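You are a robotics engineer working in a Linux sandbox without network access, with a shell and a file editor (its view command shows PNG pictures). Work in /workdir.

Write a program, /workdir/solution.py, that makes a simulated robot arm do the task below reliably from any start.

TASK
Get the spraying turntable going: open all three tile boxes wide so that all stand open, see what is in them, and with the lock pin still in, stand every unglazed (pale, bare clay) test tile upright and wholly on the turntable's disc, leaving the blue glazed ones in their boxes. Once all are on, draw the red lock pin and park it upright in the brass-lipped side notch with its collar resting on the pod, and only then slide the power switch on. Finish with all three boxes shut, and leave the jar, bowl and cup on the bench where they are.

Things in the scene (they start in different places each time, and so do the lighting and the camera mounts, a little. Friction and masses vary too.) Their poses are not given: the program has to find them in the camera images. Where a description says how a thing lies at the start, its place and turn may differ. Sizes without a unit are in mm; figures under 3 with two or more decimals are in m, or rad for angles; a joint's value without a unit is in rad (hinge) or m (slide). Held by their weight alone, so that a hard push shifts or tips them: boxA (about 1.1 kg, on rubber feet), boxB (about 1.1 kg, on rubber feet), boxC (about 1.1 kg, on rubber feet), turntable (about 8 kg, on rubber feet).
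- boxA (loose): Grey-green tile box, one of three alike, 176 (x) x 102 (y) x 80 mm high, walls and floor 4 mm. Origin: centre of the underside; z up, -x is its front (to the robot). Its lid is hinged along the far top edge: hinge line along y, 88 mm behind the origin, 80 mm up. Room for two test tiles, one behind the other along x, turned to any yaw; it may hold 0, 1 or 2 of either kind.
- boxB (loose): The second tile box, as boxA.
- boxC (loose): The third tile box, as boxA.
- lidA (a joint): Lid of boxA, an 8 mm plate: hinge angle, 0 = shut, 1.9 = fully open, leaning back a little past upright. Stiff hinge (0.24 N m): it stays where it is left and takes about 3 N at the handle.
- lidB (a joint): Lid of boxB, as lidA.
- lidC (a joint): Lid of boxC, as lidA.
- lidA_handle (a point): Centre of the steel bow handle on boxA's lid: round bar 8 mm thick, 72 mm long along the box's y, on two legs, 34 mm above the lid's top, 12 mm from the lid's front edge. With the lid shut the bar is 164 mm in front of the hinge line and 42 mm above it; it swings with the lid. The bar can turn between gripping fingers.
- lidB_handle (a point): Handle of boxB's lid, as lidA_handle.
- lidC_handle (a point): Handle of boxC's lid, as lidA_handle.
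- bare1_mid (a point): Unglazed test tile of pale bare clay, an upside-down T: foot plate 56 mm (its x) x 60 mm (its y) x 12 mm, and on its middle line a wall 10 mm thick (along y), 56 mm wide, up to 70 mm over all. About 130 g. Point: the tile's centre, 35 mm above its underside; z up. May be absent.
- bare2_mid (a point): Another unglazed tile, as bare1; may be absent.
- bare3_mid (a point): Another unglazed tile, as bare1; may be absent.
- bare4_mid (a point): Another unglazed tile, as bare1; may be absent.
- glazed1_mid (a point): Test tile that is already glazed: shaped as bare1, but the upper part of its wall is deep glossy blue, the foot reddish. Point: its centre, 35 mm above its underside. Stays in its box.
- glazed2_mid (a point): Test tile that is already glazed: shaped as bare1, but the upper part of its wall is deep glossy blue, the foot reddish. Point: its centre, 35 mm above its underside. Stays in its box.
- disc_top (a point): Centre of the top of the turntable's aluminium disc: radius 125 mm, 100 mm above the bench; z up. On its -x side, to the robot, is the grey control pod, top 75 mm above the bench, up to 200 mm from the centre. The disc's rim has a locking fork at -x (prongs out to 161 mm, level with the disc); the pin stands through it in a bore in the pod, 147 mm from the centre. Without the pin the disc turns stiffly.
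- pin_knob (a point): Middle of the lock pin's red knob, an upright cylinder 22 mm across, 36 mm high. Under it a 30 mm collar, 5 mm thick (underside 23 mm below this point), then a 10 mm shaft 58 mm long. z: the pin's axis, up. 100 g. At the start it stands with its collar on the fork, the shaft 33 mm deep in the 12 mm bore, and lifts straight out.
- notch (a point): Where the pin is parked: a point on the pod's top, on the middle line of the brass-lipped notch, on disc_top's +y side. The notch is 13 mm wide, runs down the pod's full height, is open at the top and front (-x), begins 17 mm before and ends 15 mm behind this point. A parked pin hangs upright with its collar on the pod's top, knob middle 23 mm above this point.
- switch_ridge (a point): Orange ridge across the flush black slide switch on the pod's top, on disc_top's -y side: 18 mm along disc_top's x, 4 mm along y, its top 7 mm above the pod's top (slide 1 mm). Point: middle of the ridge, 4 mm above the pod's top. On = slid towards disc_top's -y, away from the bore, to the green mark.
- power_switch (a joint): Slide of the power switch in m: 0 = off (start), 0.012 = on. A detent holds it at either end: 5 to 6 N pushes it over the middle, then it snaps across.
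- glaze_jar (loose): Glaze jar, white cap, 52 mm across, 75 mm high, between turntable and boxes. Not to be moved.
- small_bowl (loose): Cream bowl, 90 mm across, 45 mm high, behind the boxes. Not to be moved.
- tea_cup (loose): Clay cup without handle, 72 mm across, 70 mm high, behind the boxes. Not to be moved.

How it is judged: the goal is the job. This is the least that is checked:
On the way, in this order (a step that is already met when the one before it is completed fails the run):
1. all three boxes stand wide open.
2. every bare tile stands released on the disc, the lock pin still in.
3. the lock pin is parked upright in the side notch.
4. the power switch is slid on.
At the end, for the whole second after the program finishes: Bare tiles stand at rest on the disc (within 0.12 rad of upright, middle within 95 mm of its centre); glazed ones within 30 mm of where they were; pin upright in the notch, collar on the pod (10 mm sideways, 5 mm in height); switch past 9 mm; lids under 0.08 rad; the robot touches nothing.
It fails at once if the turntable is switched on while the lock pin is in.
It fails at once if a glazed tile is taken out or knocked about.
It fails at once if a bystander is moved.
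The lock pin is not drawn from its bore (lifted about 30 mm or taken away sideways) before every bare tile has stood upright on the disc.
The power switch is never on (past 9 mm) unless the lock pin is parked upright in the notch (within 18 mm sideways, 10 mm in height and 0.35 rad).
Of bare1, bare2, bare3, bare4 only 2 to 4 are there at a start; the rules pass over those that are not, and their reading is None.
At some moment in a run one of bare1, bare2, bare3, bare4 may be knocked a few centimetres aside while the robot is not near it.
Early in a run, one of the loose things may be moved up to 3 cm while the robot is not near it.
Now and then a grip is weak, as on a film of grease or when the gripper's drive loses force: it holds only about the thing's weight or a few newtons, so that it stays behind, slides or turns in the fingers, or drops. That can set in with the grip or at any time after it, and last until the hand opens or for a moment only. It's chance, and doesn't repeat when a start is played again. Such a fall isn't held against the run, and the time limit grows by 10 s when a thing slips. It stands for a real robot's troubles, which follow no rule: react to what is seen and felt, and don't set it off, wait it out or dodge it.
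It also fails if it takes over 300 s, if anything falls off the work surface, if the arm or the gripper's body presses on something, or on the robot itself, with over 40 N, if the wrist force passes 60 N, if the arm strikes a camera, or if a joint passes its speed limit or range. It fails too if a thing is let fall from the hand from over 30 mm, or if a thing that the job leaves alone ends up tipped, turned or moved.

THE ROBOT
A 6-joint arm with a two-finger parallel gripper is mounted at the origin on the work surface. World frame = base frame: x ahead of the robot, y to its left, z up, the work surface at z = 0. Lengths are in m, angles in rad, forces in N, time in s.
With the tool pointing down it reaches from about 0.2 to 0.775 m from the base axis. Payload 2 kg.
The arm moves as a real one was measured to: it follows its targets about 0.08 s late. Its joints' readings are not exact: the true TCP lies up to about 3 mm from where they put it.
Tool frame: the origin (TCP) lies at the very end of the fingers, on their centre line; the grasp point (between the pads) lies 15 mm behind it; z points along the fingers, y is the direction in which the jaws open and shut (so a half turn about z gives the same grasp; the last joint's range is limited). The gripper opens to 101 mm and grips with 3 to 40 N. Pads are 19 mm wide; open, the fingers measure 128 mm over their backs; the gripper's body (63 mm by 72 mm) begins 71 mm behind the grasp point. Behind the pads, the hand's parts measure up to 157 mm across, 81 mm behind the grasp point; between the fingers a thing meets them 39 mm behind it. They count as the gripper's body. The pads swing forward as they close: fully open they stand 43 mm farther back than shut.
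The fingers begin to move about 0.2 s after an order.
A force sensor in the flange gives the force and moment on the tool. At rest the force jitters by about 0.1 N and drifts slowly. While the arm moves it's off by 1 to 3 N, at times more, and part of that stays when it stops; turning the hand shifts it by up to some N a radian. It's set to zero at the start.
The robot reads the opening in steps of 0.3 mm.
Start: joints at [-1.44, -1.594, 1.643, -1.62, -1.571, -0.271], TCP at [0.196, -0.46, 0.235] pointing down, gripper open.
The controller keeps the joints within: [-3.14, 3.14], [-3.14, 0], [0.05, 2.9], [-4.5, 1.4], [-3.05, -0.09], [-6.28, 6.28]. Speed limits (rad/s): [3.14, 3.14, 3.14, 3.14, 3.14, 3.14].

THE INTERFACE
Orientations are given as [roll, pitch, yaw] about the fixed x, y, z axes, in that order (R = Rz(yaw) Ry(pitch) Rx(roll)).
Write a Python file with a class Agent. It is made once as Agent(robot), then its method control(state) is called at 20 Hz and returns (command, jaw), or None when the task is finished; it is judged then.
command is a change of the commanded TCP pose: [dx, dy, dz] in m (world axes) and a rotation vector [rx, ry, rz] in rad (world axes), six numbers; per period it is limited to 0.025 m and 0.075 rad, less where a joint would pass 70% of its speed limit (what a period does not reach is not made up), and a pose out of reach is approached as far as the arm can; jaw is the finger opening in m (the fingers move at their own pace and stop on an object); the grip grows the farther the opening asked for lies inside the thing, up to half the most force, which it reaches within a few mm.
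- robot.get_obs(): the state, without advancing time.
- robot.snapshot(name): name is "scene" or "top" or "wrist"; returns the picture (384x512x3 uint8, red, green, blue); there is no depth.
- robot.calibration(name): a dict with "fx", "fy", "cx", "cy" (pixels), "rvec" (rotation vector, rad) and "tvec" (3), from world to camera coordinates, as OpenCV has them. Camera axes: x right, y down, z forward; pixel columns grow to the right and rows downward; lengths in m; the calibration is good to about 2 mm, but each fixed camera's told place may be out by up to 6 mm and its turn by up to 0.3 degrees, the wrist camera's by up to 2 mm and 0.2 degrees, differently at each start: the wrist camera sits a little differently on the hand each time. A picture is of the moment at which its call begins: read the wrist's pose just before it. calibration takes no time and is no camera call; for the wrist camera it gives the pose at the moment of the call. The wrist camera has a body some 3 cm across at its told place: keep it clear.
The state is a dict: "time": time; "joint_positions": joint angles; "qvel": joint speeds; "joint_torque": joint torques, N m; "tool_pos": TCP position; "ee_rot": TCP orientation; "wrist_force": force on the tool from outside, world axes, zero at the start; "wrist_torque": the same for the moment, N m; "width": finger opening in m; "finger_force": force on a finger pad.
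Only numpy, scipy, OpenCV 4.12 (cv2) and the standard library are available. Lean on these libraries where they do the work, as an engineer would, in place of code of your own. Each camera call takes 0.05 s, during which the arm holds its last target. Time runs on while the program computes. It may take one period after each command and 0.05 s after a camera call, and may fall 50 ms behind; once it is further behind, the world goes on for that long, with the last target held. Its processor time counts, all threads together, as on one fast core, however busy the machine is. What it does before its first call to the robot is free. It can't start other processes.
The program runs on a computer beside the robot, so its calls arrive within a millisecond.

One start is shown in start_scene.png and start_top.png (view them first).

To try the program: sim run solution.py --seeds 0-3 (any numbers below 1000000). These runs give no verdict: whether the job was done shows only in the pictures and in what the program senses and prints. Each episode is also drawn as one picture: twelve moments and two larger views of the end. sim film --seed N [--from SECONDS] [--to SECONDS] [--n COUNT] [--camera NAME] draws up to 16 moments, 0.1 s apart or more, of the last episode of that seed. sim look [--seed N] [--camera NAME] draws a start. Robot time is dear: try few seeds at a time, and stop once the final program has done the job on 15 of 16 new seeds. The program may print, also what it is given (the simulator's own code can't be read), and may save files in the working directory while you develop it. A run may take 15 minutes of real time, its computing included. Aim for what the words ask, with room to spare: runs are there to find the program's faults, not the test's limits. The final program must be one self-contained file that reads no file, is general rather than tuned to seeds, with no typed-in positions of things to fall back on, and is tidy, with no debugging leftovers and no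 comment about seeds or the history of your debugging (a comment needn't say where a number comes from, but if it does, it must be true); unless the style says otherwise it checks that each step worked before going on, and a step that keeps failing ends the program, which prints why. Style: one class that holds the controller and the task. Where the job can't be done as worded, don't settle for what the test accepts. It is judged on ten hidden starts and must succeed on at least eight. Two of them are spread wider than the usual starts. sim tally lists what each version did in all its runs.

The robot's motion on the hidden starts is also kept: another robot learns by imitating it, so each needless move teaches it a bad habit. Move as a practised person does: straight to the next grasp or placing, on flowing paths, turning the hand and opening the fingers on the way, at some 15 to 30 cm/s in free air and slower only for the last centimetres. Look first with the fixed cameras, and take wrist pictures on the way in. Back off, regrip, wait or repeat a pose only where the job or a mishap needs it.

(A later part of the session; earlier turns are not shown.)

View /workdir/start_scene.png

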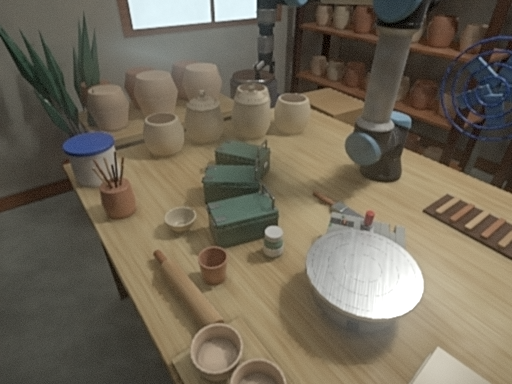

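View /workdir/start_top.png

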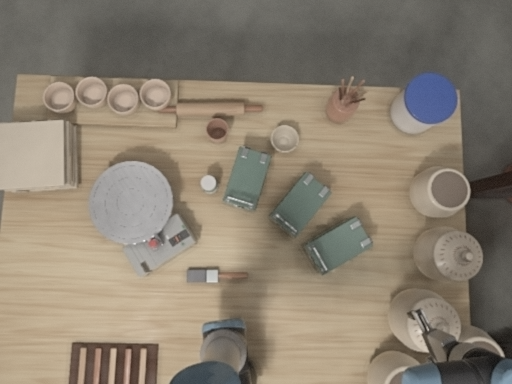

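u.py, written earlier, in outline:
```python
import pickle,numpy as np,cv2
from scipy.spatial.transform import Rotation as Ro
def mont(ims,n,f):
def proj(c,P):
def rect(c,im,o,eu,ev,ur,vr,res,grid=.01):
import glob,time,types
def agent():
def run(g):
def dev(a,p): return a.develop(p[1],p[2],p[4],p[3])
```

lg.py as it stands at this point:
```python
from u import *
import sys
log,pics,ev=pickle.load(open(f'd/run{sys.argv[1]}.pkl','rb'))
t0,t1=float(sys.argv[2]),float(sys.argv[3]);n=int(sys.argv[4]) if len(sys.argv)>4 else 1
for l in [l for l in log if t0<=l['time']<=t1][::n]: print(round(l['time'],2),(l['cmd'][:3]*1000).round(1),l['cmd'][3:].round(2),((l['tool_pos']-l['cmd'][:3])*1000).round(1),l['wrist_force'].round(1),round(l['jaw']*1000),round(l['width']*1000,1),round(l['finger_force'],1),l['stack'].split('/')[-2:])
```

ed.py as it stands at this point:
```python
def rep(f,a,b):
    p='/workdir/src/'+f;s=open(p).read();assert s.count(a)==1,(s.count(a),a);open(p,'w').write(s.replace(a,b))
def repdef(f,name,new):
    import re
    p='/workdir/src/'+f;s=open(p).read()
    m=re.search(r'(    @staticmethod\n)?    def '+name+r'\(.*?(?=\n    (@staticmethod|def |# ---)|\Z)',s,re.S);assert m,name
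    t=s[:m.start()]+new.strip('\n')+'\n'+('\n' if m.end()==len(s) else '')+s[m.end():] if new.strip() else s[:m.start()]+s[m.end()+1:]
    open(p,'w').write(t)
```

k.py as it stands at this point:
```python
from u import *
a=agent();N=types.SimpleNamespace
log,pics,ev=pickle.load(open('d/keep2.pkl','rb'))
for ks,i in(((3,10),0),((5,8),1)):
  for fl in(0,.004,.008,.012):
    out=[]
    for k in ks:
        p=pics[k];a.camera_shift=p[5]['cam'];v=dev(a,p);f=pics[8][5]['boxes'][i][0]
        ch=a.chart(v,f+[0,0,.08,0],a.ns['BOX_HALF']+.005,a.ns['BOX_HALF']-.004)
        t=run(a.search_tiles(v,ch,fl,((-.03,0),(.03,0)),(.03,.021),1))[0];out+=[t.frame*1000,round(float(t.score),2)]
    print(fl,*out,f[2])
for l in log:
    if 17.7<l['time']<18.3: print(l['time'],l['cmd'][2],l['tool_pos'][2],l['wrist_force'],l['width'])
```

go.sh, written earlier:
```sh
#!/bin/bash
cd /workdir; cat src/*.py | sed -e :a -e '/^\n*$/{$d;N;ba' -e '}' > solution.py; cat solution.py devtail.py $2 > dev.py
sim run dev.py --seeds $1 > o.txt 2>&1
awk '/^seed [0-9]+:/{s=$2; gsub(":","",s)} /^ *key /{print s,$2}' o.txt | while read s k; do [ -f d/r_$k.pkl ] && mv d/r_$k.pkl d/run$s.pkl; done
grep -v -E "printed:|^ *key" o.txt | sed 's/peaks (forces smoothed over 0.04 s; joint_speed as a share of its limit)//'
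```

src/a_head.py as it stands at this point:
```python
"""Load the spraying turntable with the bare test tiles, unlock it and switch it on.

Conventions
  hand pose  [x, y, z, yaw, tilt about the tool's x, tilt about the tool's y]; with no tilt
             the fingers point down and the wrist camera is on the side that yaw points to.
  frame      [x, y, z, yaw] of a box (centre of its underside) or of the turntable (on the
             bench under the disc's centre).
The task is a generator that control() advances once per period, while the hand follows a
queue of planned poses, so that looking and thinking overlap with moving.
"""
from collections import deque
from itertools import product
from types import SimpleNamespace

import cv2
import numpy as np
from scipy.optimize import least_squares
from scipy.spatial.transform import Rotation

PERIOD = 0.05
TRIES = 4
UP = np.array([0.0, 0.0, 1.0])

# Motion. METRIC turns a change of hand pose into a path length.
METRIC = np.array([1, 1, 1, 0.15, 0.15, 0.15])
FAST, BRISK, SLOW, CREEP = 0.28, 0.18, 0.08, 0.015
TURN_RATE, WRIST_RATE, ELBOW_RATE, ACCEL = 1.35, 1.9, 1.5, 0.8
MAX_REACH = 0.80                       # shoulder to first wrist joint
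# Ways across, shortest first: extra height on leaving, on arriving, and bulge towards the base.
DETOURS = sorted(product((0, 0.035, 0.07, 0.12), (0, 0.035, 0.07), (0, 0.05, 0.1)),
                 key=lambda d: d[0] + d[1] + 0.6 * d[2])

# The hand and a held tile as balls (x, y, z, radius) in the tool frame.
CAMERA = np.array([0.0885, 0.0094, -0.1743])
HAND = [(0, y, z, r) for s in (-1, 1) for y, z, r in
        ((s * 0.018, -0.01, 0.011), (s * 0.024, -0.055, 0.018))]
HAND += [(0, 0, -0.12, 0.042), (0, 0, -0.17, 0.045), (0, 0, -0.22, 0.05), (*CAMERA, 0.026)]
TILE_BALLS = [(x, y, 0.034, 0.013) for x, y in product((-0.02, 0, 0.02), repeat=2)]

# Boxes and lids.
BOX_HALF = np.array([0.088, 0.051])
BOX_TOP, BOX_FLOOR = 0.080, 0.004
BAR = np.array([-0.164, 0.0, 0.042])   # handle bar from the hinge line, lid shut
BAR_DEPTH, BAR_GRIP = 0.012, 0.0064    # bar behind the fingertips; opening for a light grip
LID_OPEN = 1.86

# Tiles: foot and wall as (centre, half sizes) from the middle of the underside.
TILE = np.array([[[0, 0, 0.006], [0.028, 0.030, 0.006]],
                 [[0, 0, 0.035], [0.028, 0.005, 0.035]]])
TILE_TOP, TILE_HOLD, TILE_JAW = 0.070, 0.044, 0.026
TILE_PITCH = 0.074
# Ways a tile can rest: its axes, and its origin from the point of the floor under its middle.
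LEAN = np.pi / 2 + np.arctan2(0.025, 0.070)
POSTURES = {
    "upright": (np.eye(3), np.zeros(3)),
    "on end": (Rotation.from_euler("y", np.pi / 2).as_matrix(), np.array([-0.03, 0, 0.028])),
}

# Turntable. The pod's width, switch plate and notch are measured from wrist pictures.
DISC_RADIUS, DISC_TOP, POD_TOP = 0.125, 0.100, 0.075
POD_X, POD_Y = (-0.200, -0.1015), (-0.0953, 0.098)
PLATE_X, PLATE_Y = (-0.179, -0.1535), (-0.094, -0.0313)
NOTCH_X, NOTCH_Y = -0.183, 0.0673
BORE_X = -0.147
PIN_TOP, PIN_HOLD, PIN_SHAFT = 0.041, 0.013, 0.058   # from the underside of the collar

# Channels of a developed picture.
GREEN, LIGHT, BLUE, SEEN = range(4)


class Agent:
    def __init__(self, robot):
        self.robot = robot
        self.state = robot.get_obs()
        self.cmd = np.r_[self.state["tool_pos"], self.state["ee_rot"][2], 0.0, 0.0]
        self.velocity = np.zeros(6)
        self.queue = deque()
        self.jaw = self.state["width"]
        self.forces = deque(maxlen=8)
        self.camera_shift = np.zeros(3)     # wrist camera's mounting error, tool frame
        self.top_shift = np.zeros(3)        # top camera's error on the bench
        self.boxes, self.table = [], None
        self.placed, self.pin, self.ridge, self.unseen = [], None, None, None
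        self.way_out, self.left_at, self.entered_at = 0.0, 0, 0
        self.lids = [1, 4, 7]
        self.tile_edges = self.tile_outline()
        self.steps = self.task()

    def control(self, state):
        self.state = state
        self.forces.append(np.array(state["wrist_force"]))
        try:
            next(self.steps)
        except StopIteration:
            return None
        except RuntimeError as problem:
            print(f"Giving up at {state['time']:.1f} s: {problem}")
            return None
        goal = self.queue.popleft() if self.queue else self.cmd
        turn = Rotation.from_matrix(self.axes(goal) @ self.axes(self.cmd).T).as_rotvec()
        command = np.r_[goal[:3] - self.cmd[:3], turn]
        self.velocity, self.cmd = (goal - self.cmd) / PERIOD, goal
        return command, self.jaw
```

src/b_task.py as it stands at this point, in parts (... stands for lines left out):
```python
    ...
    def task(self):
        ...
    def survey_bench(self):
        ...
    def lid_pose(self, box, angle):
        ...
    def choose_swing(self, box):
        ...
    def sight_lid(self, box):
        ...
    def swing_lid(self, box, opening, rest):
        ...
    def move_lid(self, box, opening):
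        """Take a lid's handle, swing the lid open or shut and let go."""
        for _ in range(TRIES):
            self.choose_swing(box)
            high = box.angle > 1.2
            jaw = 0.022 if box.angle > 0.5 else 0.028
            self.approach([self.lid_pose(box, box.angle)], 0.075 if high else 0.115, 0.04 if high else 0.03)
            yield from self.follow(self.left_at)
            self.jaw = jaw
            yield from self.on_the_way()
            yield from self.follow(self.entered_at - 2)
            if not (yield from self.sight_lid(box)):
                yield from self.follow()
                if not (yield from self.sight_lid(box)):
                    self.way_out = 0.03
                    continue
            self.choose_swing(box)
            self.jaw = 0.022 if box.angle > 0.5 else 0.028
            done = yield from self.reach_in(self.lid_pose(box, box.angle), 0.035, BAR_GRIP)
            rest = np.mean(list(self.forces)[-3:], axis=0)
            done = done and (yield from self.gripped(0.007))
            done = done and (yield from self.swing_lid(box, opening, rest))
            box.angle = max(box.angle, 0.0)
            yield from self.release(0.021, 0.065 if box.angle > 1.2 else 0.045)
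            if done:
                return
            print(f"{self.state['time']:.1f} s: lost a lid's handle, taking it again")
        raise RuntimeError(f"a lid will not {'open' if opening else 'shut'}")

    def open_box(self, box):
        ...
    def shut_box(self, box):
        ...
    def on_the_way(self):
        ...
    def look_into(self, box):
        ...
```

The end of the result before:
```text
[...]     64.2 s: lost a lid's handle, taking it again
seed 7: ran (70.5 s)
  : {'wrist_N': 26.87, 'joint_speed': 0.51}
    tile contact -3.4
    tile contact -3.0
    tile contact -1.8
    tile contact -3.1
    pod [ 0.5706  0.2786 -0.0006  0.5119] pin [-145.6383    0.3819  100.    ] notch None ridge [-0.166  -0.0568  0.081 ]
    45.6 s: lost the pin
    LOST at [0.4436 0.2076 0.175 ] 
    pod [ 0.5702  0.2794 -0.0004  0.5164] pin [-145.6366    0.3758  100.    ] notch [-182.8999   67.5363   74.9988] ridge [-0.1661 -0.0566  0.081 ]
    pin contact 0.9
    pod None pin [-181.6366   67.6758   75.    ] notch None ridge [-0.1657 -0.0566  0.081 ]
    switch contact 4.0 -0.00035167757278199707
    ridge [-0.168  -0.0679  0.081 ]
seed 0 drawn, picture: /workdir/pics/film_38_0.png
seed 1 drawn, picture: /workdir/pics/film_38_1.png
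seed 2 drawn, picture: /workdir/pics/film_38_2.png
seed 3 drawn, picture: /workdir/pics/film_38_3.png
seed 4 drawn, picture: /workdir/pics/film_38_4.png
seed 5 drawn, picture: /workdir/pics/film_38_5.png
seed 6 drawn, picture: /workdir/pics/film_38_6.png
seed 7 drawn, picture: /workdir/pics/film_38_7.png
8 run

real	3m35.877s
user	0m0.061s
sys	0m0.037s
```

```bash
cd /workdir; cat > ff.py <<'E'
from u import *
import sys,itertools
for s in sys.argv[1:]:
    log,pics,ev=pickle.load(open(f'd/run{s}.pkl','rb'))
    out=[]
    for k,g in itertools.groupby(log,lambda l:l['jaw']<.015 and 'switch' not in l['stack']):
        g=list(g)
        if k:
            f=np.array([l['finger_force'] for l in g]);i=np.argmax(f>3);f=f[i+1:]
            out.append(f"{g[0]['time']:.0f}{g[-1]['stack'].split('/')[0][0]}:"+(f"{f.min():.0f}-{f.max():.0f}" if len(f) else '-'))
    print(s,*out)
E
python3 ff.py 0 1 2 3 4 5 6 7; python3 lg.py 0 37.6 39; echo; python3 lg.py 1 44.8 47.3 2; echo; python3 lg.py 6 63.2 64.3; echo; python3 lg.py 7 44.5 45.7
```

View /workdir/pics/film_38_1.png

```text
0 2o:10-11 7o:10-11 12o:10-11 18l:17-19 25l:18-20 30p:18-19 39s:0-0 40s:11-11 45s:11-11 50s:0-11
1 2o:10-11 7o:10-11 12o:10-11 18l:18-19 26l:18-19 32p:18-19 41s:0-11 46s:0-0 47s:- 48s:- 50s:-
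2 2o:10-11 7o:10-11 12o:10-11 18l:20-22 25l:21-22 31p:17-19 39s:0-11 44s:10-11 49s:10-11
3 2o:10-11 7o:10-11 12o:10-11 18l:17-19 24l:20-21 31l:17-19 37p:18-19 45s:10-11 50s:10-11 55s:0-11
4 2o:10-11 7o:10-11 12o:10-11 18l:20-22 25l:18-20 31p:18-19 39s:10-11 44s:10-11 49s:0-11
5 2o:10-11 7o:10-11 12o:10-11 18l:20-21 27l:17-20 34p:18-19 43s:0-11 48s:10-11 53s:11-11
6 2o:10-11 7o:10-11 12o:10-11 18l:12-23 26l:20-22 33l:18-19 40l:20-22 46p:18-19 54s:11-11 59s:11-11 64s:0-0 66s:11-11
7 2o:10-11 7o:10-11 12o:10-11 17l:18-20 24l:17-19 31l:17-19 38l:20-22 44p:0-18 48p:18-19 56s:10-11 61s:11-11 66s:0-11
37.6 [714.  -44.3 266.1] [-1.82  0.04  0.  ] [-25.4  22.1  -9.5] [ 2.7 -1.6 -1.2] 22 21.9 0.0 ['move_lid', 'follow']
37.65 [724.2 -53.1 269.9] [-1.8   0.04  0.  ] [-25.4  22.   -9.5] [ 1.9 -2.2  0.7] 22 21.9 0.0 ['move_lid', 'follow']
37.7 [734.4 -61.9 273.8] [-1.78  0.04  0.  ] [-25.4  22.   -9.5] [ 4.  -1.8  0.2] 22 21.9 0.0 ['move_lid', 'follow']
37.75 [744.6 -70.7 277.6] [-1.76  0.04  0.  ] [-25.4  22.   -9.5] [ 3.  -1.6 -0.1] 22 21.9 0.0 ['move_lid', 'follow']
37.8 [754.4 -79.1 281.3] [-1.74  0.05  0.  ] [-24.9  21.6  -9.2] [ 2.1 -0.7  0.4] 22 21.9 0.0 ['move_lid', 'follow']
37.85 [762.7 -86.3 284.5] [-1.72  0.05  0.  ] [-23.1  20.1  -8.5] [ 1.6 -1.7  1. ] 22 21.9 0.0 ['move_lid', 'follow']
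37.9 [769.7 -92.3 287.1] [-1.71  0.05  0.  ] [-20.2  17.6  -7.4] [ 2.1 -2.4  2.3] 22 21.9 0.0 ['move_lid', 'follow']
37.95 [775.5 -97.2 287.7] [-1.7   0.05  0.  ] [-17.   14.7  -4.6] [ 4.2 -1.9  1.5] 22 21.9 0.0 ['move_lid', 'follow']
38.0 [ 779.7 -100.7  285.7] [-1.69  0.05  0.  ] [-13.5  11.5   0.1] [ 3.3 -0.9  0.7] 22 21.9 0.0 ['move_lid', 'follow']
38.05 [ 782.5 -102.9  281.2] [-1.68  0.05  0.  ] [-9.9  8.2  5.9] [ 2.8 -1.8  0.6] 22 21.9 0.0 ['move_lid', 'follow']
38.1 [ 784.1 -104.   273.8] [-1.68  0.05  0.  ] [-6.5  5.  12.4] [ 3.6 -2.   2.8] 22 21.9 0.0 ['move_lid', 'sight_lid']
38.2 [ 785.2 -104.6  265.4] [-1.68  0.05  0.  ] [-2.9  1.6 15.1] [ 2.8 -1.4  2.1] 22 21.9 0.0 ['reach_in', 'feel']
38.25 [ 785.3 -104.4  256.6] [-1.68  0.05  0.  ] [-1.5  0.6 19.9] [ 1.8 -1.6  2.2] 22 21.9 0.0 ['reach_in', 'feel']
38.3 [ 785.4 -104.2  248.9] [-1.68  0.05  0.  ] [-0.5 -0.2 20.6] [ 3.2 -0.8  1. ] 22 21.9 0.0 ['reach_in', 'feel']
38.35 [ 785.7 -104.2  242.3] [-1.68  0.05  0.  ] [-0.3 -0.4 18.7] [ 2.8 -1.2  1.3] 22 21.9 0.0 ['reach_in', 'feel']
38.4 [ 786.  -104.2  236. ] [-1.68  0.05  0.  ] [-0.6 -0.1 16.8] [ 2.4 -2.   0.4] 22 21.9 0.0 ['reach_in', 'feel']
38.45 [ 786.3 -104.2  230.2] [-1.68  0.05  0.  ] [-0.7  0.1 15.5] [ 2.6 -0.8 -0. ] 22 21.9 0.0 ['reach_in', 'feel']
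38.5 [ 786.6 -104.3  225.3] [-1.68  0.05  0.  ] [-0.7  0.1 13.8] [ 2.3 -1.1  0.6] 22 21.9 0.0 ['reach_in', 'feel']
38.55 [ 786.8 -104.3  221.3] [-1.68  0.05  0.  ] [-0.6  0.1 11.9] [ 2.  -1.2  0.4] 22 21.9 0.0 ['reach_in', 'feel']
38.6 [ 786.9 -104.3  218.3] [-1.68  0.05  0.  ] [-0.5  0.1  9.5] [ 1.9 -1.1 -0.8] 6 21.9 0.0 ['move_lid', 'gripped']
38.65 [ 787.  -104.3  217.4] [-1.68  0.05  0.  ] [-0.4  0.1  6. ] [ 2.6 -0.6 -0.4] 6 21.9 0.0 ['move_lid', 'gripped']
38.7 [ 787.  -104.3  217.4] [-1.68  0.05  0.  ] [-0.   0.   2.8] [ 6.5 -1.5 11.2] 21 21.9 5.4 ['move_lid', 'release']
38.75 [ 786.9 -104.3  218.4] [-1.68  0.05  0.  ] [ 0.6 -0.1  1. ] [ 7.6 -1.2 11.3] 21 21.9 4.5 ['move_lid', 'follow']
38.8 [ 786.8 -104.3  221.4] [-1.68  0.05  0.  ] [ 0.9 -0.1 -2.2] [ 8.  -1.8  7.7] 21 21.9 3.1 ['move_lid', 'follow']
38.85 [ 786.5 -104.3  226.4] [-1.68  0.05  0.  ] [ 0.5 -0.  -7.5] [ 2.6 -1.4 -1. ] 21 17.0 0.0 ['move_lid', 'follow']
38.9 [ 786.2 -104.2  233.4] [-1.68  0.05  0.  ] [  0.5  -0.  -13.2] [ 5.  -1.5 -0.7] 21 10.8 0.7 ['move_lid', 'follow']
38.95 [ 785.7 -104.2  242.1] [-1.68  0.05  0.  ] [  0.7  -0.1 -18.1] [ 3.3 -0.3 -0.9] 21 15.6 0.0 ['move_lid', 'follow']
39.0 [ 785.3 -104.1  251.1] [-1.68  0.05  0.  ] [  0.8  -0.1 -21.2] [ 2.5 -1.  -0.5] 21 20.7 0.0 ['move_lid', 'follow']

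44.8 [ 697.4 -264.3  278.9] [-1.89  0.02  0.  ] [-23.   20.5 -10. ] [-1.7 -1.3  0.6] 22 21.9 0.0 ['move_lid', 'follow']
44.9 [ 711.5 -276.7  284.9] [-1.91  0.02  0.  ] [-18.4  16.3  -7.7] [-2.2 -0.7  0.1] 22 21.9 0.0 ['move_lid', 'follow']
45.0 [ 720.2 -284.4  282.6] [-1.92  0.02  0.  ] [-12.   10.5   0.9] [-2.  -1.1 -0.2] 22 21.9 0.0 ['move_lid', 'follow']
45.1 [ 723.5 -287.1  269.9] [-1.93  0.02  0.  ] [-5.2  4.3 13.4] [-3.1 -1.   1.7] 22 21.9 0.0 ['move_lid', 'sight_lid']
45.25 [ 724.1 -287.4  252.6] [-1.93  0.03  0.  ] [-0.7  0.3 20. ] [-3.  -0.4  2.5] 22 21.9 0.0 ['reach_in', 'feel']
45.35 [ 724.2 -287.4  238.8] [-1.93  0.02  0.  ] [-0.  -0.2 18.2] [-2.6 -0.9  0.7] 22 21.9 0.0 ['reach_in', 'feel']
45.45 [ 724.5 -287.5  226.9] [-1.93  0.02  0.  ] [-0.3  0.2 15.1] [-3.3 -1.1  0.9] 22 21.9 0.0 ['reach_in', 'feel']
45.55 [ 724.7 -287.6  218.4] [-1.93  0.02  0.  ] [-0.3  0.1 11.5] [-2.3 -1.2  0.5] 22 21.9 0.0 ['reach_in', 'feel']
45.65 [ 724.8 -287.6  215.3] [-1.93  0.02  0.  ] [-0.2  0.1  5.1] [-2.7 -0.8 -0.2] 6 21.9 0.0 ['move_lid', 'gripped']
45.75 [ 724.8 -287.6  216.3] [-1.93  0.02  0.  ] [ 0.7 -0.3  1.2] [ 1.4 -2.4 16.8] 21 21.9 6.6 ['move_lid', 'follow']
45.85 [ 724.6 -287.5  224.3] [-1.93  0.02  0.  ] [ 0.7 -0.3 -6.4] [-2.6 -1.1  1.8] 21 17.0 0.2 ['move_lid', 'follow']
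45.95 [ 724.2 -287.4  240.1] [-1.93  0.02  0.  ] [  0.4  -0.1 -17.7] [-2.8 -0.9 -1.1] 21 15.9 0.0 ['move_lid', 'follow']
46.05 [ 723.8 -287.2  258.1] [-1.93  0.02  0.  ] [  0.4  -0.1 -22.4] [-2.4 -0.2 -0.2] 21 21.0 0.0 ['move_lid', 'follow']
46.15 [ 723.4 -287.1  275.3] [-1.93  0.02  0.  ] [  0.6  -0.2 -21.8] [-2.6 -0.1 -0.6] 21 21.0 0.0 ['move_lid', 'follow']
46.25 [ 723.1 -287.   285.8] [-1.93  0.02  0.  ] [  0.5  -0.2 -14.7] [-2.8 -0.5  0.9] 22 21.0 0.0 ['move_lid', 'follow']
46.35 [ 723.1 -287.   287.2] [-1.93  0.02  0.  ] [ 0.3 -0.2 -3.6] [-2.  -0.9  0.6] 22 21.0 0.0 ['move_lid', 'follow']
46.5 [ 723.3 -287.1  279.7] [-1.93  0.02  0.  ] [-0.  -0.   7.4] [-3.3 -0.5  0.8] 22 21.9 0.0 ['reach_in', 'feel']
46.6 [ 723.6 -287.2  265.2] [-1.93  0.02  0.  ] [-0.2  0.  16.5] [-3.6 -0.7  1.5] 22 21.9 0.0 ['reach_in', 'feel']
46.7 [ 724.  -287.3  248.7] [-1.93  0.02  0.  ] [-0.2  0.  20.6] [-2.4 -1.1  0.4] 22 21.9 0.0 ['reach_in', 'feel']
46.8 [ 724.3 -287.4  235.1] [-1.93  0.02  0.  ] [-0.3  0.1 17.8] [-2.5 -1.4  0.2] 22 21.9 0.0 ['reach_in', 'feel']
46.9 [ 724.6 -287.5  224.1] [-1.93  0.02  0.  ] [-0.4  0.1 14.3] [-3.  -0.3 -0.4] 22 21.9 0.0 ['reach_in', 'feel']
47.0 [ 724.8 -287.6  216.7] [-1.93  0.02  0.  ] [-0.3  0.1 10. ] [-2.9 -0.2  0.6] 22 21.9 0.0 ['reach_in', 'feel']
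47.1 [ 724.8 -287.6  215.3] [-1.93  0.02  0.  ] [-0.   0.   3.3] [ 1.  -1.4  7.4] 6 21.9 3.3 ['move_lid', 'gripped']
47.2 [ 724.8 -287.6  216.3] [-1.93  0.02  0.  ] [ 0.9 -0.4  1.3] [ 1.  -2.  16.9] 21 21.9 6.7 ['move_lid', 'follow']
47.3 [ 724.6 -287.5  224.3] [-1.93  0.02  0.  ] [ 0.7 -0.3 -6.4] [-2.7 -1.1  1.6] 21 17.0 0.2 ['move_lid', 'follow']

63.2 [ 673.2 -261.7  269.9] [-1.68  0.02  0.  ] [-26.9  18.9 -11.1] [ 1.5 -0.2 -0.9] 22 21.9 0.0 ['move_lid', 'follow']
63.25 [ 683.2 -268.7  274.2] [-1.69  0.02  0.  ] [-26.1  18.3 -10.8] [ 0.9  0.3 -0.5] 22 21.9 0.0 ['move_lid', 'follow']
63.3 [ 692.4 -275.2  278. ] [-1.7   0.02  0.  ] [-24.5  17.2 -10.1] [ 1.6 -1.3 -0.2] 22 21.9 0.0 ['move_lid', 'follow']
63.35 [ 700.6 -280.9  281.5] [-1.7   0.02  0.  ] [-22.4  15.7  -9.2] [ 0.8  0.1 -0.4] 22 21.9 0.0 ['move_lid', 'follow']
63.4 [ 707.8 -286.   284.4] [-1.71  0.02  0.  ] [-20.   14.   -8.1] [ 2.1 -0.2 -0.6] 22 21.9 0.0 ['move_lid', 'follow']
63.45 [ 713.7 -290.1  285.1] [-1.71  0.02  0.  ] [-17.2  12.   -5.2] [ 2.3 -1.4 -0.5] 22 21.9 0.0 ['move_lid', 'follow']
63.5 [ 717.9 -293.   283.1] [-1.72  0.02  0.  ] [-13.7   9.5  -0.3] [ 0.9 -0.9 -0.2] 22 21.9 0.0 ['move_lid', 'follow']
63.55 [ 720.7 -294.9  278.6] [-1.72  0.02  0.  ] [-10.    6.8   5.9] [ 0.8 -0.7  1.8] 22 21.9 0.0 ['move_lid', 'follow']
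63.6 [ 722.1 -295.7  271.2] [-1.72  0.02  0.  ] [-6.3  4.1 12.4] [ 1.9 -0.9  1.6] 22 21.9 0.0 ['move_lid', 'sight_lid']
63.7 [ 722.9 -296.2  262.9] [-1.72  0.03  0.  ] [-2.5  1.3 15. ] [ 1.5 -0.5  0.9] 22 21.9 0.0 ['reach_in', 'feel']
63.75 [ 722.8 -296.   254.1] [-1.72  0.03  0.  ] [-1.   0.3 19.8] [ 0.9 -0.8  2.3] 22 21.9 0.0 ['reach_in', 'feel']
63.8 [ 722.7 -295.8  246.5] [-1.72  0.03  0.  ] [-0.  -0.3 20.4] [ 1.5 -1.   1. ] 22 21.9 0.0 ['reach_in', 'feel']
63.85 [ 722.9 -295.8  239.9] [-1.72  0.02  0.  ] [ 0.1 -0.3 18.5] [ 1.5 -1.   0. ] 22 21.9 0.0 ['reach_in', 'feel']
63.9 [ 723.  -295.9  233.6] [-1.72  0.02  0.  ] [-0.2 -0.1 16.7] [ 1.6 -0.4  0.8] 22 21.9 0.0 ['reach_in', 'feel']
63.95 [ 723.2 -295.9  227.8] [-1.72  0.02  0.  ] [-0.3  0.  15.4] [ 2.3 -1.1 -0.6] 22 21.9 0.0 ['reach_in', 'feel']
64.0 [ 723.3 -295.9  223.1] [-1.72  0.02  0.  ] [-0.3  0.1 13.7] [ 1.8 -1.3 -0.8] 22 21.9 0.0 ['reach_in', 'feel']
64.05 [ 723.4 -295.9  219. ] [-1.72  0.02  0.  ] [-0.3  0.1 11.8] [ 1.8 -1.1 -0.4] 22 21.9 0.0 ['reach_in', 'feel']
64.1 [ 723.5 -295.9  216.3] [-1.72  0.02  0.  ] [-0.3  0.1  9.3] [ 2.5 -1.1  0.6] 6 21.9 0.0 ['move_lid', 'gripped']
64.15 [ 723.5 -295.9  215.3] [-1.72  0.02  0.  ] [-0.2  0.1  5.8] [ 1.5 -0.4  0.8] 6 21.9 0.0 ['move_lid', 'gripped']
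64.2 [ 723.5 -295.9  215.3] [-1.72  0.02  0.  ] [0.  0.  2.6] [ 5.3 -1.7 14.1] 21 21.9 6.2 ['move_lid', 'release']
64.25 [ 723.5 -295.9  216.3] [-1.72  0.02  0.  ] [ 0.6 -0.1  0.8] [ 5.3 -1.7 11.8] 21 21.9 4.2 ['move_lid', 'follow']
64.3 [ 723.4 -295.9  219.3] [-1.72  0.02  0.  ] [ 0.7 -0.1 -2.5] [ 5.6 -1.7 10.5] 21 21.9 4.1 ['move_lid', 'follow']

44.5 [443.5 207.5 113.4] [-2.63  0.    0.  ] [-0.1 -0.   9.5] [-1.3 -2.7 -0. ] 10 42.0 0.0 ['park_pin', 'gripped']
44.55 [443.5 207.5 112.4] [-2.63  0.    0.  ] [-0.1 -0.   6. ] [ 0.1 -2.8 -0. ] 10 42.0 0.0 ['park_pin', 'gripped']
44.6 [443.5 207.5 112.4] [-2.63  0.    0.  ] [-0.2 -0.   2.7] [-0.6 -2.5 -0.2] 10 42.0 0.0 ['park_pin', 'gripped']
44.65 [443.5 207.5 112.4] [-2.63  0.    0.  ] [-0.2 -0.   0.8] [-1.3 -2.7 -0.1] 10 42.0 0.0 ['park_pin', 'gripped']
44.7 [443.5 207.5 112.4] [-2.63  0.    0.  ] [-0.2 -0.   0.1] [-1.  -2.9 -0.4] 10 42.0 0.0 ['park_pin', 'gripped']
44.75 [443.5 207.5 112.4] [-2.63  0.    0.  ] [-0.1 -0.  -0.1] [-0.8 -3.1  0.1] 10 36.9 0.0 ['park_pin', 'gripped']
44.8 [443.5 207.5 112.4] [-2.63  0.    0.  ] [-0. -0. -0.] [-0.9 -2.9 -0.2] 10 30.7 0.0 ['park_pin', 'gripped']
44.85 [443.5 207.5 112.4] [-2.63  0.    0.  ] [-0. -0. -0.] [-0.9 -2.9 -0. ] 10 24.4 0.0 ['park_pin', 'gripped']
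44.9 [443.5 207.5 112.4] [-2.63  0.    0.  ] [0.1 0.  0.1] [-1.1 -2.8  1.8] 10 21.3 17.6 ['park_pin', 'gripped']
44.95 [443.5 207.5 113.4] [-2.63  0.    0.  ] [ 0.1  0.  -0.9] [-1.3 -2.8  2.1] 10 21.3 17.6 ['park_pin', 'hang_pin']
45.0 [443.5 207.5 116.4] [-2.63  0.    0.  ] [ 0.   0.  -3.8] [-0.6 -3.1 -0.5] 10 21.3 17.5 ['park_pin', 'hang_pin']
45.05 [443.5 207.5 121.4] [-2.63  0.    0.  ] [-0.2 -0.  -8.3] [-1.7 -3.  -1.9] 10 21.3 17.7 ['park_pin', 'hang_pin']
45.1 [443.5 207.5 127.7] [-2.63  0.    0.  ] [ -0.3  -0.  -12.5] [-1.1 -3.1 -1.7] 10 21.9 3.9 ['park_pin', 'hang_pin']
45.15 [443.5 207.5 134. ] [-2.63  0.    0.  ] [ -0.3  -0.  -14.9] [-0.5 -3.2 -1.5] 10 21.9 2.5 ['park_pin', 'hang_pin']
45.2 [443.5 207.5 141. ] [-2.63  0.    0.  ] [ -0.2  -0.  -16.4] [-0.4 -2.7 -1.5] 10 21.9 2.0 ['park_pin', 'hang_pin']
45.25 [443.5 207.5 149. ] [-2.63  0.    0.  ] [ -0.1  -0.  -18.2] [-0.6 -2.5 -0.3] 10 21.9 2.1 ['park_pin', 'hang_pin']
45.3 [443.5 207.5 157.9] [-2.63  0.    0.  ] [ -0.1   0.  -20.4] [-0.5 -2.3 -1.2] 10 21.6 2.1 ['park_pin', 'hang_pin']
45.35 [443.5 207.5 166.9] [-2.63  0.    0.  ] [ -0.1  -0.  -21.8] [-0.9 -1.9 -0.8] 10 17.9 0.0 ['park_pin', 'hang_pin']
45.4 [443.5 207.5 172.3] [-2.63  0.    0.  ] [ -0.   -0.  -18.8] [-0.8 -2.2 -0.5] 34 10.5 0.0 ['park_pin', 'release']
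45.45 [443.5 207.5 175. ] [-2.63  0.    0.  ] [  0.1   0.  -12.9] [-1.  -3.8  0.5] 34 9.9 0.0 ['park_pin', 'release']
45.5 [443.5 207.5 175. ] [-2.63  0.    0.  ] [ 0.3  0.1 -6. ] [-0.7 -3.7  0. ] 34 9.9 0.0 ['park_pin', 'release']
45.55 [443.5 207.5 175. ] [-2.63  0.    0.  ] [ 0.4  0.1 -1.8] [-0.5 -3.3  0.5] 34 9.9 0.0 ['park_pin', 'release']
45.6 [443.5 207.5 175. ] [-2.63  0.    0.  ] [ 0.3  0.1 -0.2] [-0.4 -3.7  0.1] 34 9.9 0.0 ['park_pin', 'release']
45.65 [443.5 207.5 175. ] [-2.63  0.    0.  ] [0.1 0.  0.1] [-0.2 -3.6 -0.5] 34 15.1 0.0 ['lost', 'pause']
45.7 [443.5 207.5 175. ] [-2.63  0.    0.  ] [0.  0.  0.1] [-0.3 -3.2 -0.3] 34 21.3 0.0 ['lost', 'pause']
```

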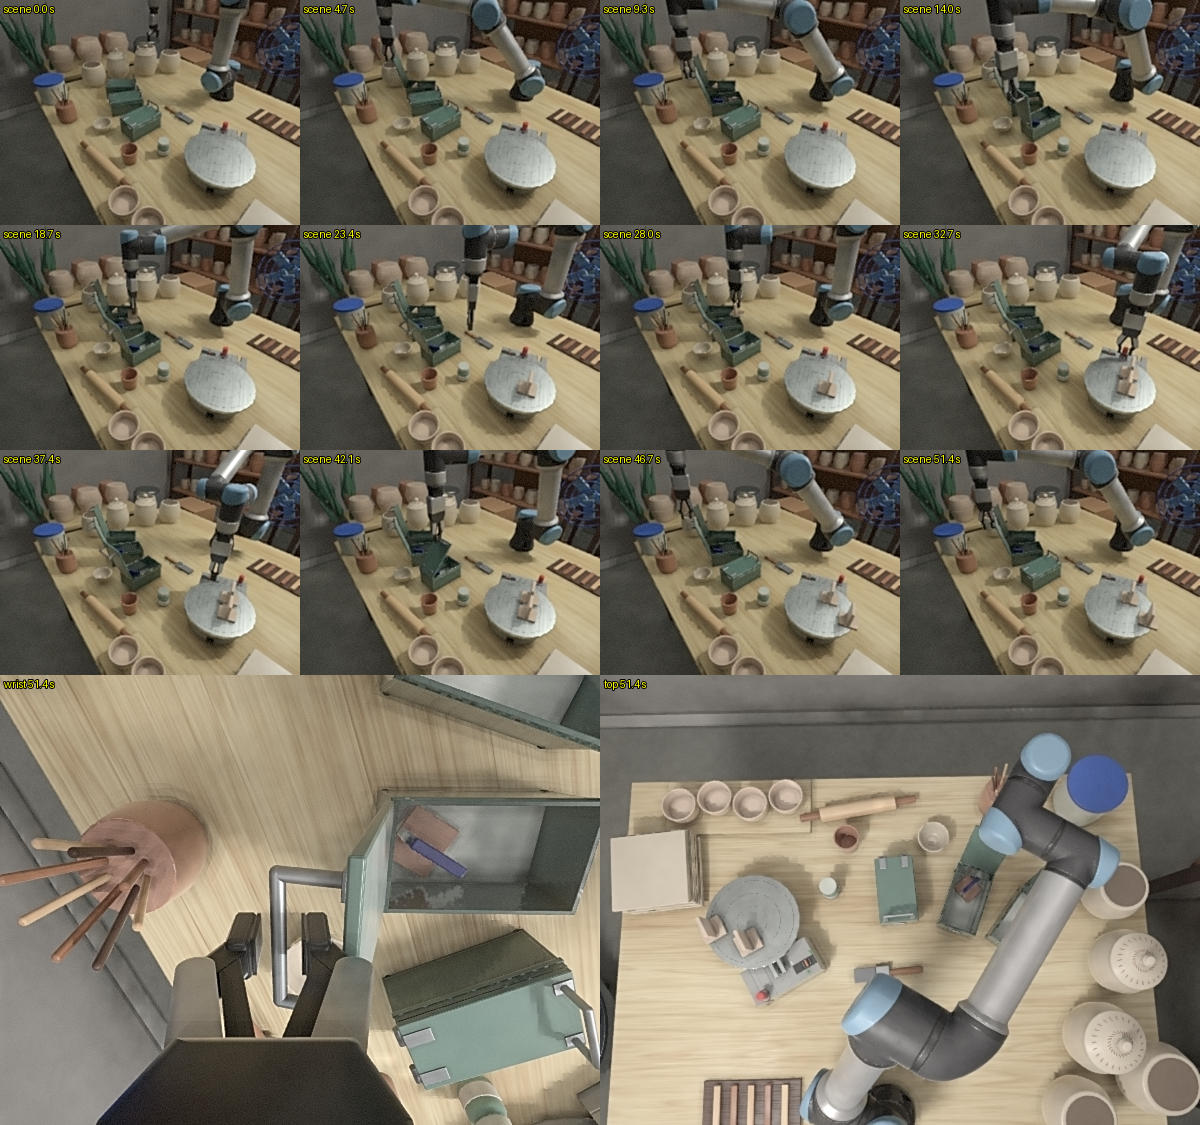

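```bash
cd /workdir; python3 - <<'E'
from ed import *
rep('a_head.py','BAR_DEPTH, BAR_GRIP = 0.012','BAR_DEPTH, BAR_GRIP = 0.007')
rep('b_task.py','jaw = 0.022 if box.angle > 0.5 else 0.028\n            self.approach','jaw = 0.019 if box.angle > 0.5 else 0.028\n            self.approach')
rep('b_task.py','self.jaw = 0.022 if','self.jaw = 0.019 if')
rep('b_task.py','self.release(0.021,','self.release(0.018,')
E
cat > t_drop.py <<'E'

_B=Agent
class Agent(_B):
    when=[.75,1.3,1.05,1.7]
    def carry(s,rem):
        n=int(s.when.pop(0)/.05)
        for _ in range(n): yield
        s.jaw=.0105
        for _ in range(12):
            if len(s.queue)>rem: yield
        s.halt(); yield from s.release(TILE_JAW,.03); print('dropped near',s.state['tool_pos'])
        p=s.cmd.copy(); p[2]=.21; p[:2]-=.06*(s.table[:2]-p[:2])/np.linalg.norm(s.table[:2]-p[:2])
        s.plan((p,BRISK,0)); yield from s.follow(); yield from s.pause(.3)
        s.look('wrist'); s.look('scene'); s.look('top')
        s.dropped=True
        return False
    def move_tile(s,t,b):
        try: yield from super().move_tile(t,b)
        except KeyError: pass
    def lost(s):
        yield
        raise KeyError
    def task(s):
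        try: yield from super().task()
        except RuntimeError: pass
        s.approach([s.pod_pose(s.pin+PIN_HOLD*UP)],.11,.045); s.jaw=.042; yield from s.follow()
        s.look('top')
        s.table=s.find_pod(s.look('wrist'),s.table); pin=s.find_knob(s.look('wrist'),s.to_world(s.table,(BORE_X,0,DISC_TOP)))
        yield from s.reach_in(s.pod_pose(pin+PIN_HOLD*UP),.04,.01); yield from s.gripped(.021)
        g=s.hang_pin()
        for i in range(22):
            if i==9: s.jaw=.0225
            next(g); yield
        s.jaw=.04; s.plan((s.raised(s.cmd,.06),BRISK,0)); yield from s.follow(); yield from s.pause(1)
        s.look('wrist'); s.look('scene'); s.look('top')
E
./go.sh 6-7 t_drop.py
cat > k.py <<'E'
from u import *
ims=[]
for s in(6,7):
    log,pics,ev=pickle.load(open(f'd/run{s}.pkl','rb'));pickle.dump((log,pics,ev),open(f'd/drop{s}.pkl','wb'))
    ims+=[p[3] for p in pics if p[0]=='carry' and p[1]=='wrist']+[pics[-3][3]]+[p[3] for p in pics if p[0]=='task' and p[1]=='top'][:1]+[pics[-2][3],pics[-1][3]]
mont(ims,4,'m.png')
E
python3 k.py
```

View /workdir/m.png

```text
seed 6: ran (47.85 s)
  : {'wrist_N': 15.83, 'joint_speed': 0.48}
    dropped near [0.4912 0.2349 0.1827]
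    20.8 s: lost a tile
    dropped near [0.4935 0.2322 0.1878]
    28.3 s: lost a tile
    dropped near [0.4933 0.1932 0.1849]
    34.0 s: lost a tile
    dropped near [0.4895 0.1984 0.1883]
    40.9 s: lost a tile
seed 7: ran (46.95 s)
  : {'wrist_N': 10.03, 'joint_speed': 0.48}
    dropped near [0.5317 0.1727 0.186 ]
    20.9 s: lost a tile
    dropped near [0.5707 0.2965 0.1963]
    26.5 s: lost a tile
    dropped near [0.5237 0.0717 0.1845]
    33.2 s: lost a tile
    dropped near [0.5213 0.0941 0.1885]
    40.0 s: lost a tile
seed 6 drawn, picture: /workdir/pics/film_40_6.png
seed 7 drawn, picture: /workdir/pics/film_40_7.png
2 run
```

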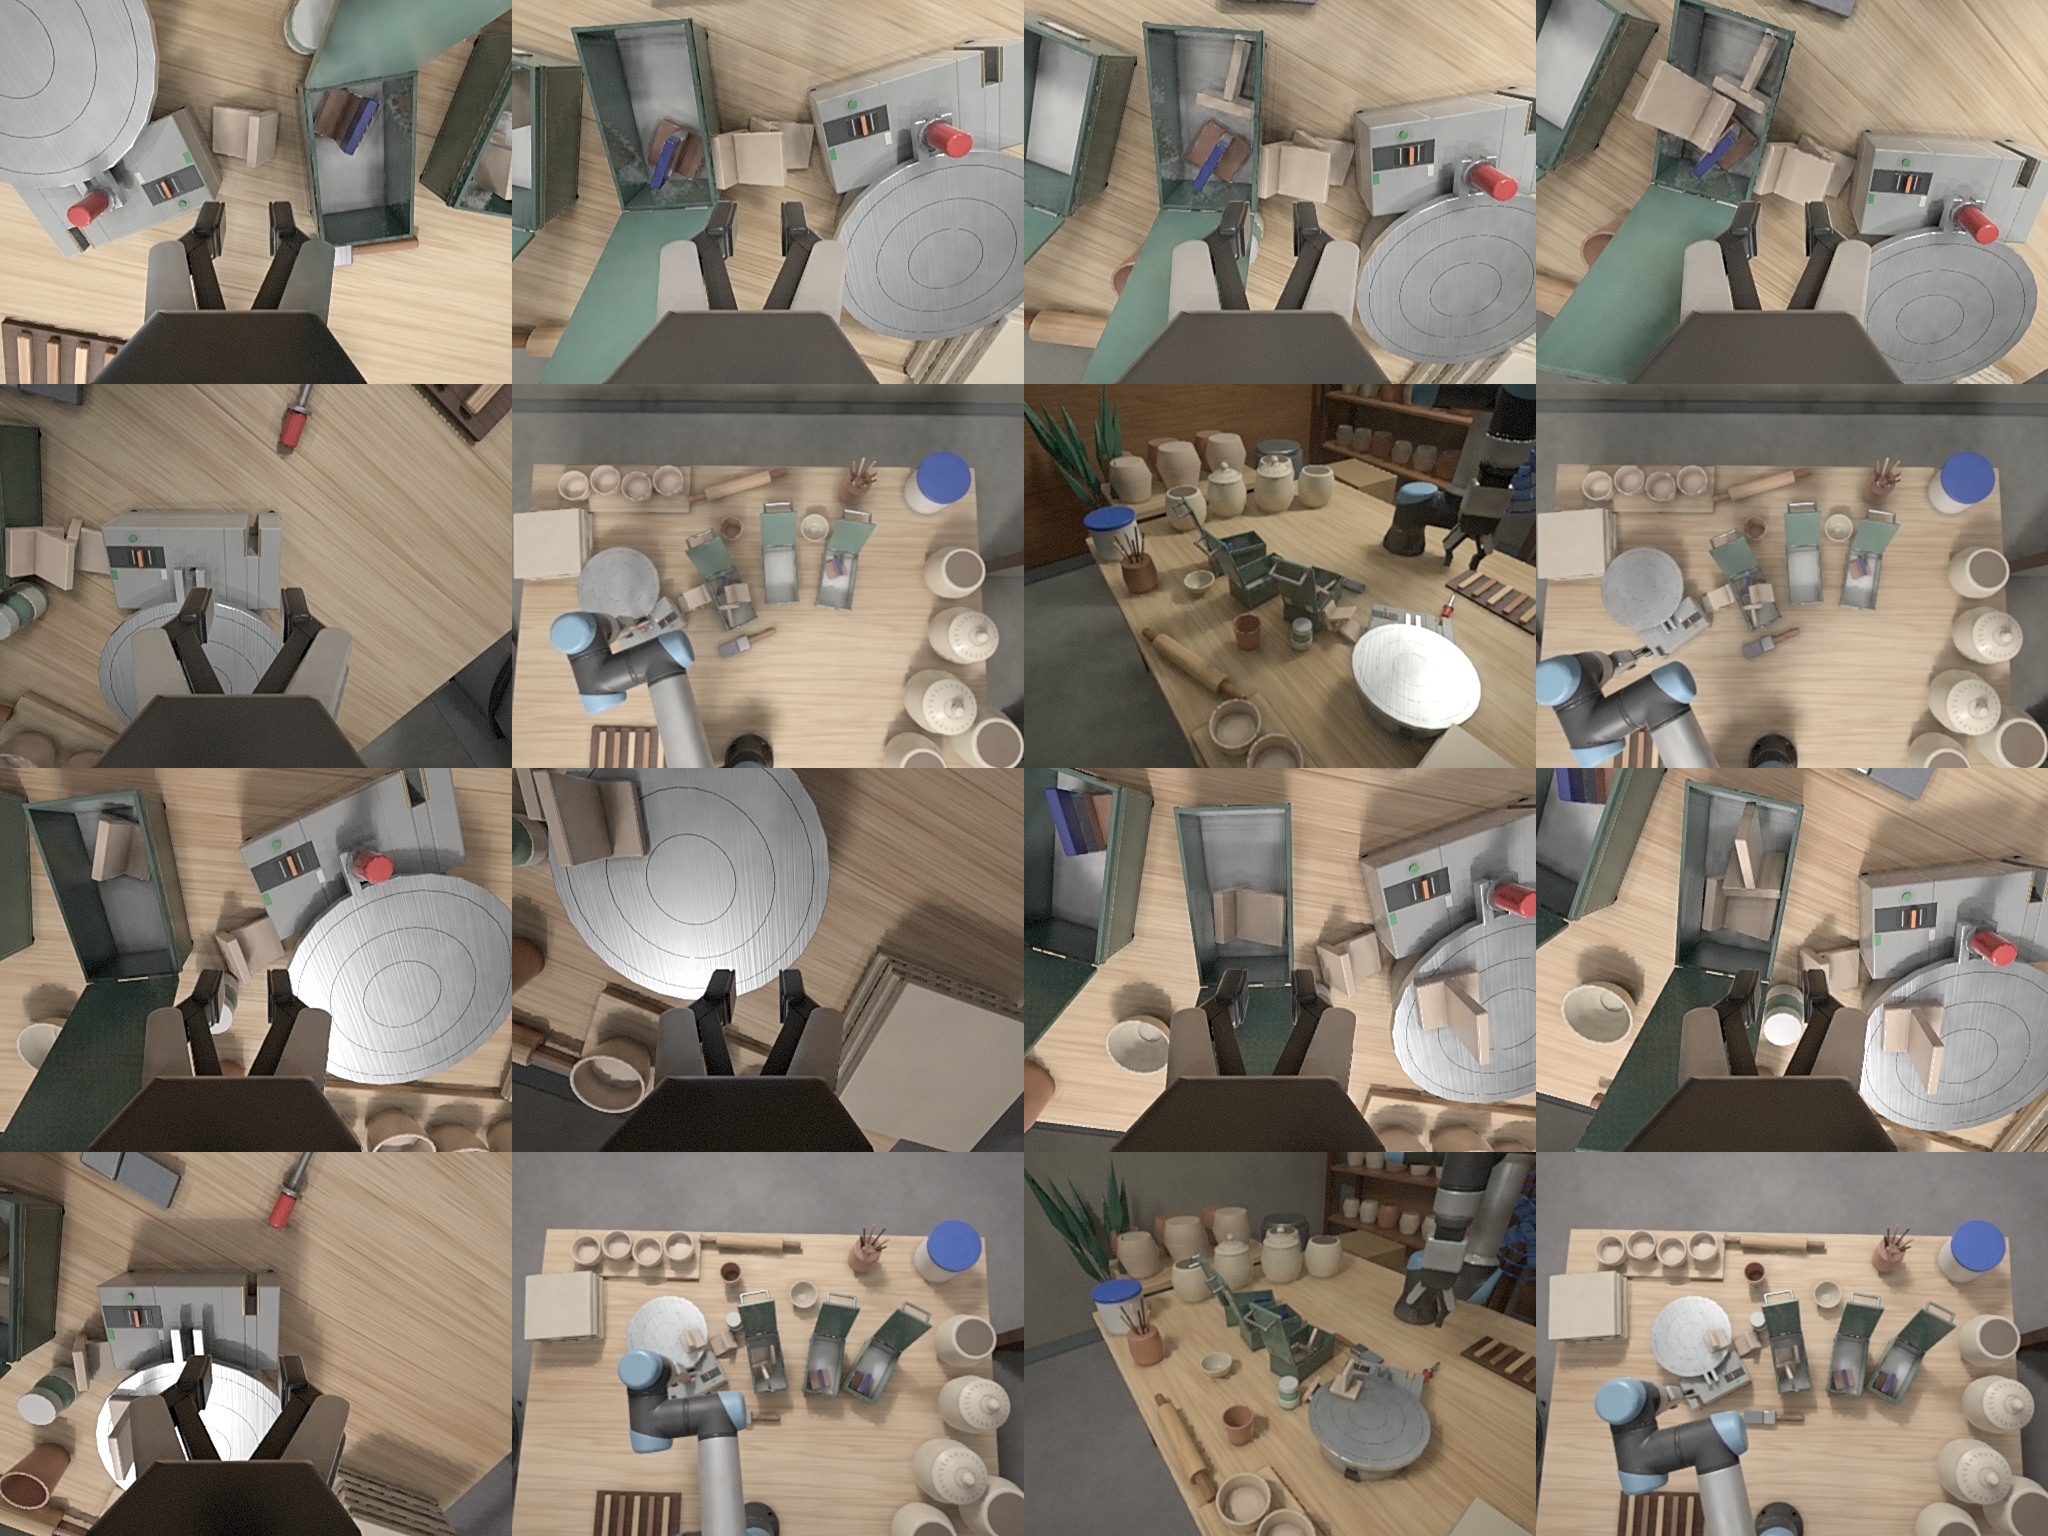

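```bash
cd /workdir; cat > k.py <<'E'
from u import *
rows=[];g3=lambda a:np.dstack([np.clip(a,0,255).astype('u1')]*3)
for s in(6,7):
    log,pics,ev=pickle.load(open(f'd/drop{s}.pkl','rb'))
    P=[p[3] for p in pics if p[0]=='carry' and p[1]=='wrist']
    for im in(P[0],P[2],pics[-3][3]):
        im=im[:240];f=cv2.GaussianBlur(im.astype('f4'),(0,0),1);I=f.mean(-1)+10
        red=(f[...,0]-f[...,1])/I;yel=(f[...,1]-f[...,2])/I
        rows+=[im,g3(red*600+60),g3(yel*600+60)]
mont(rows,3,'m.png')
E
python3 k.py
```

View /workdir/m.png

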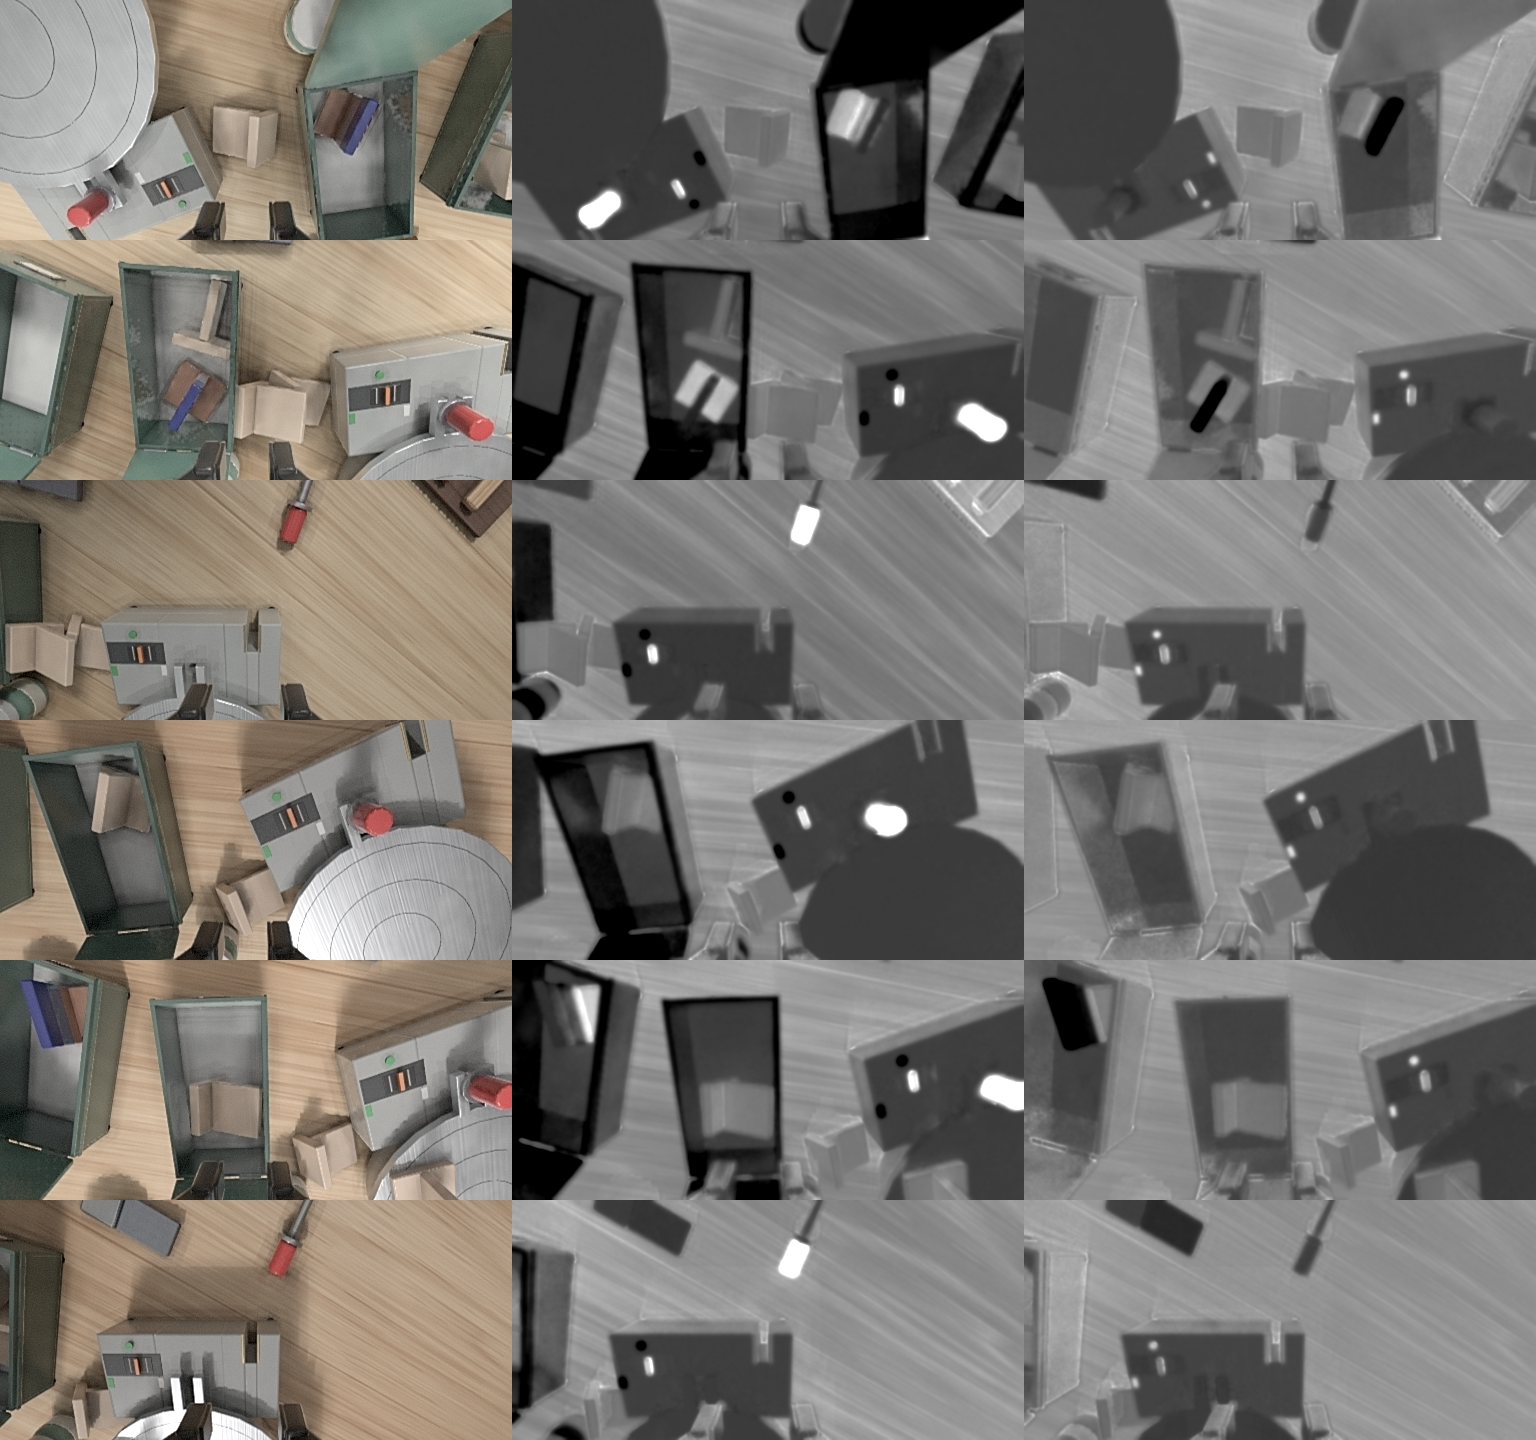

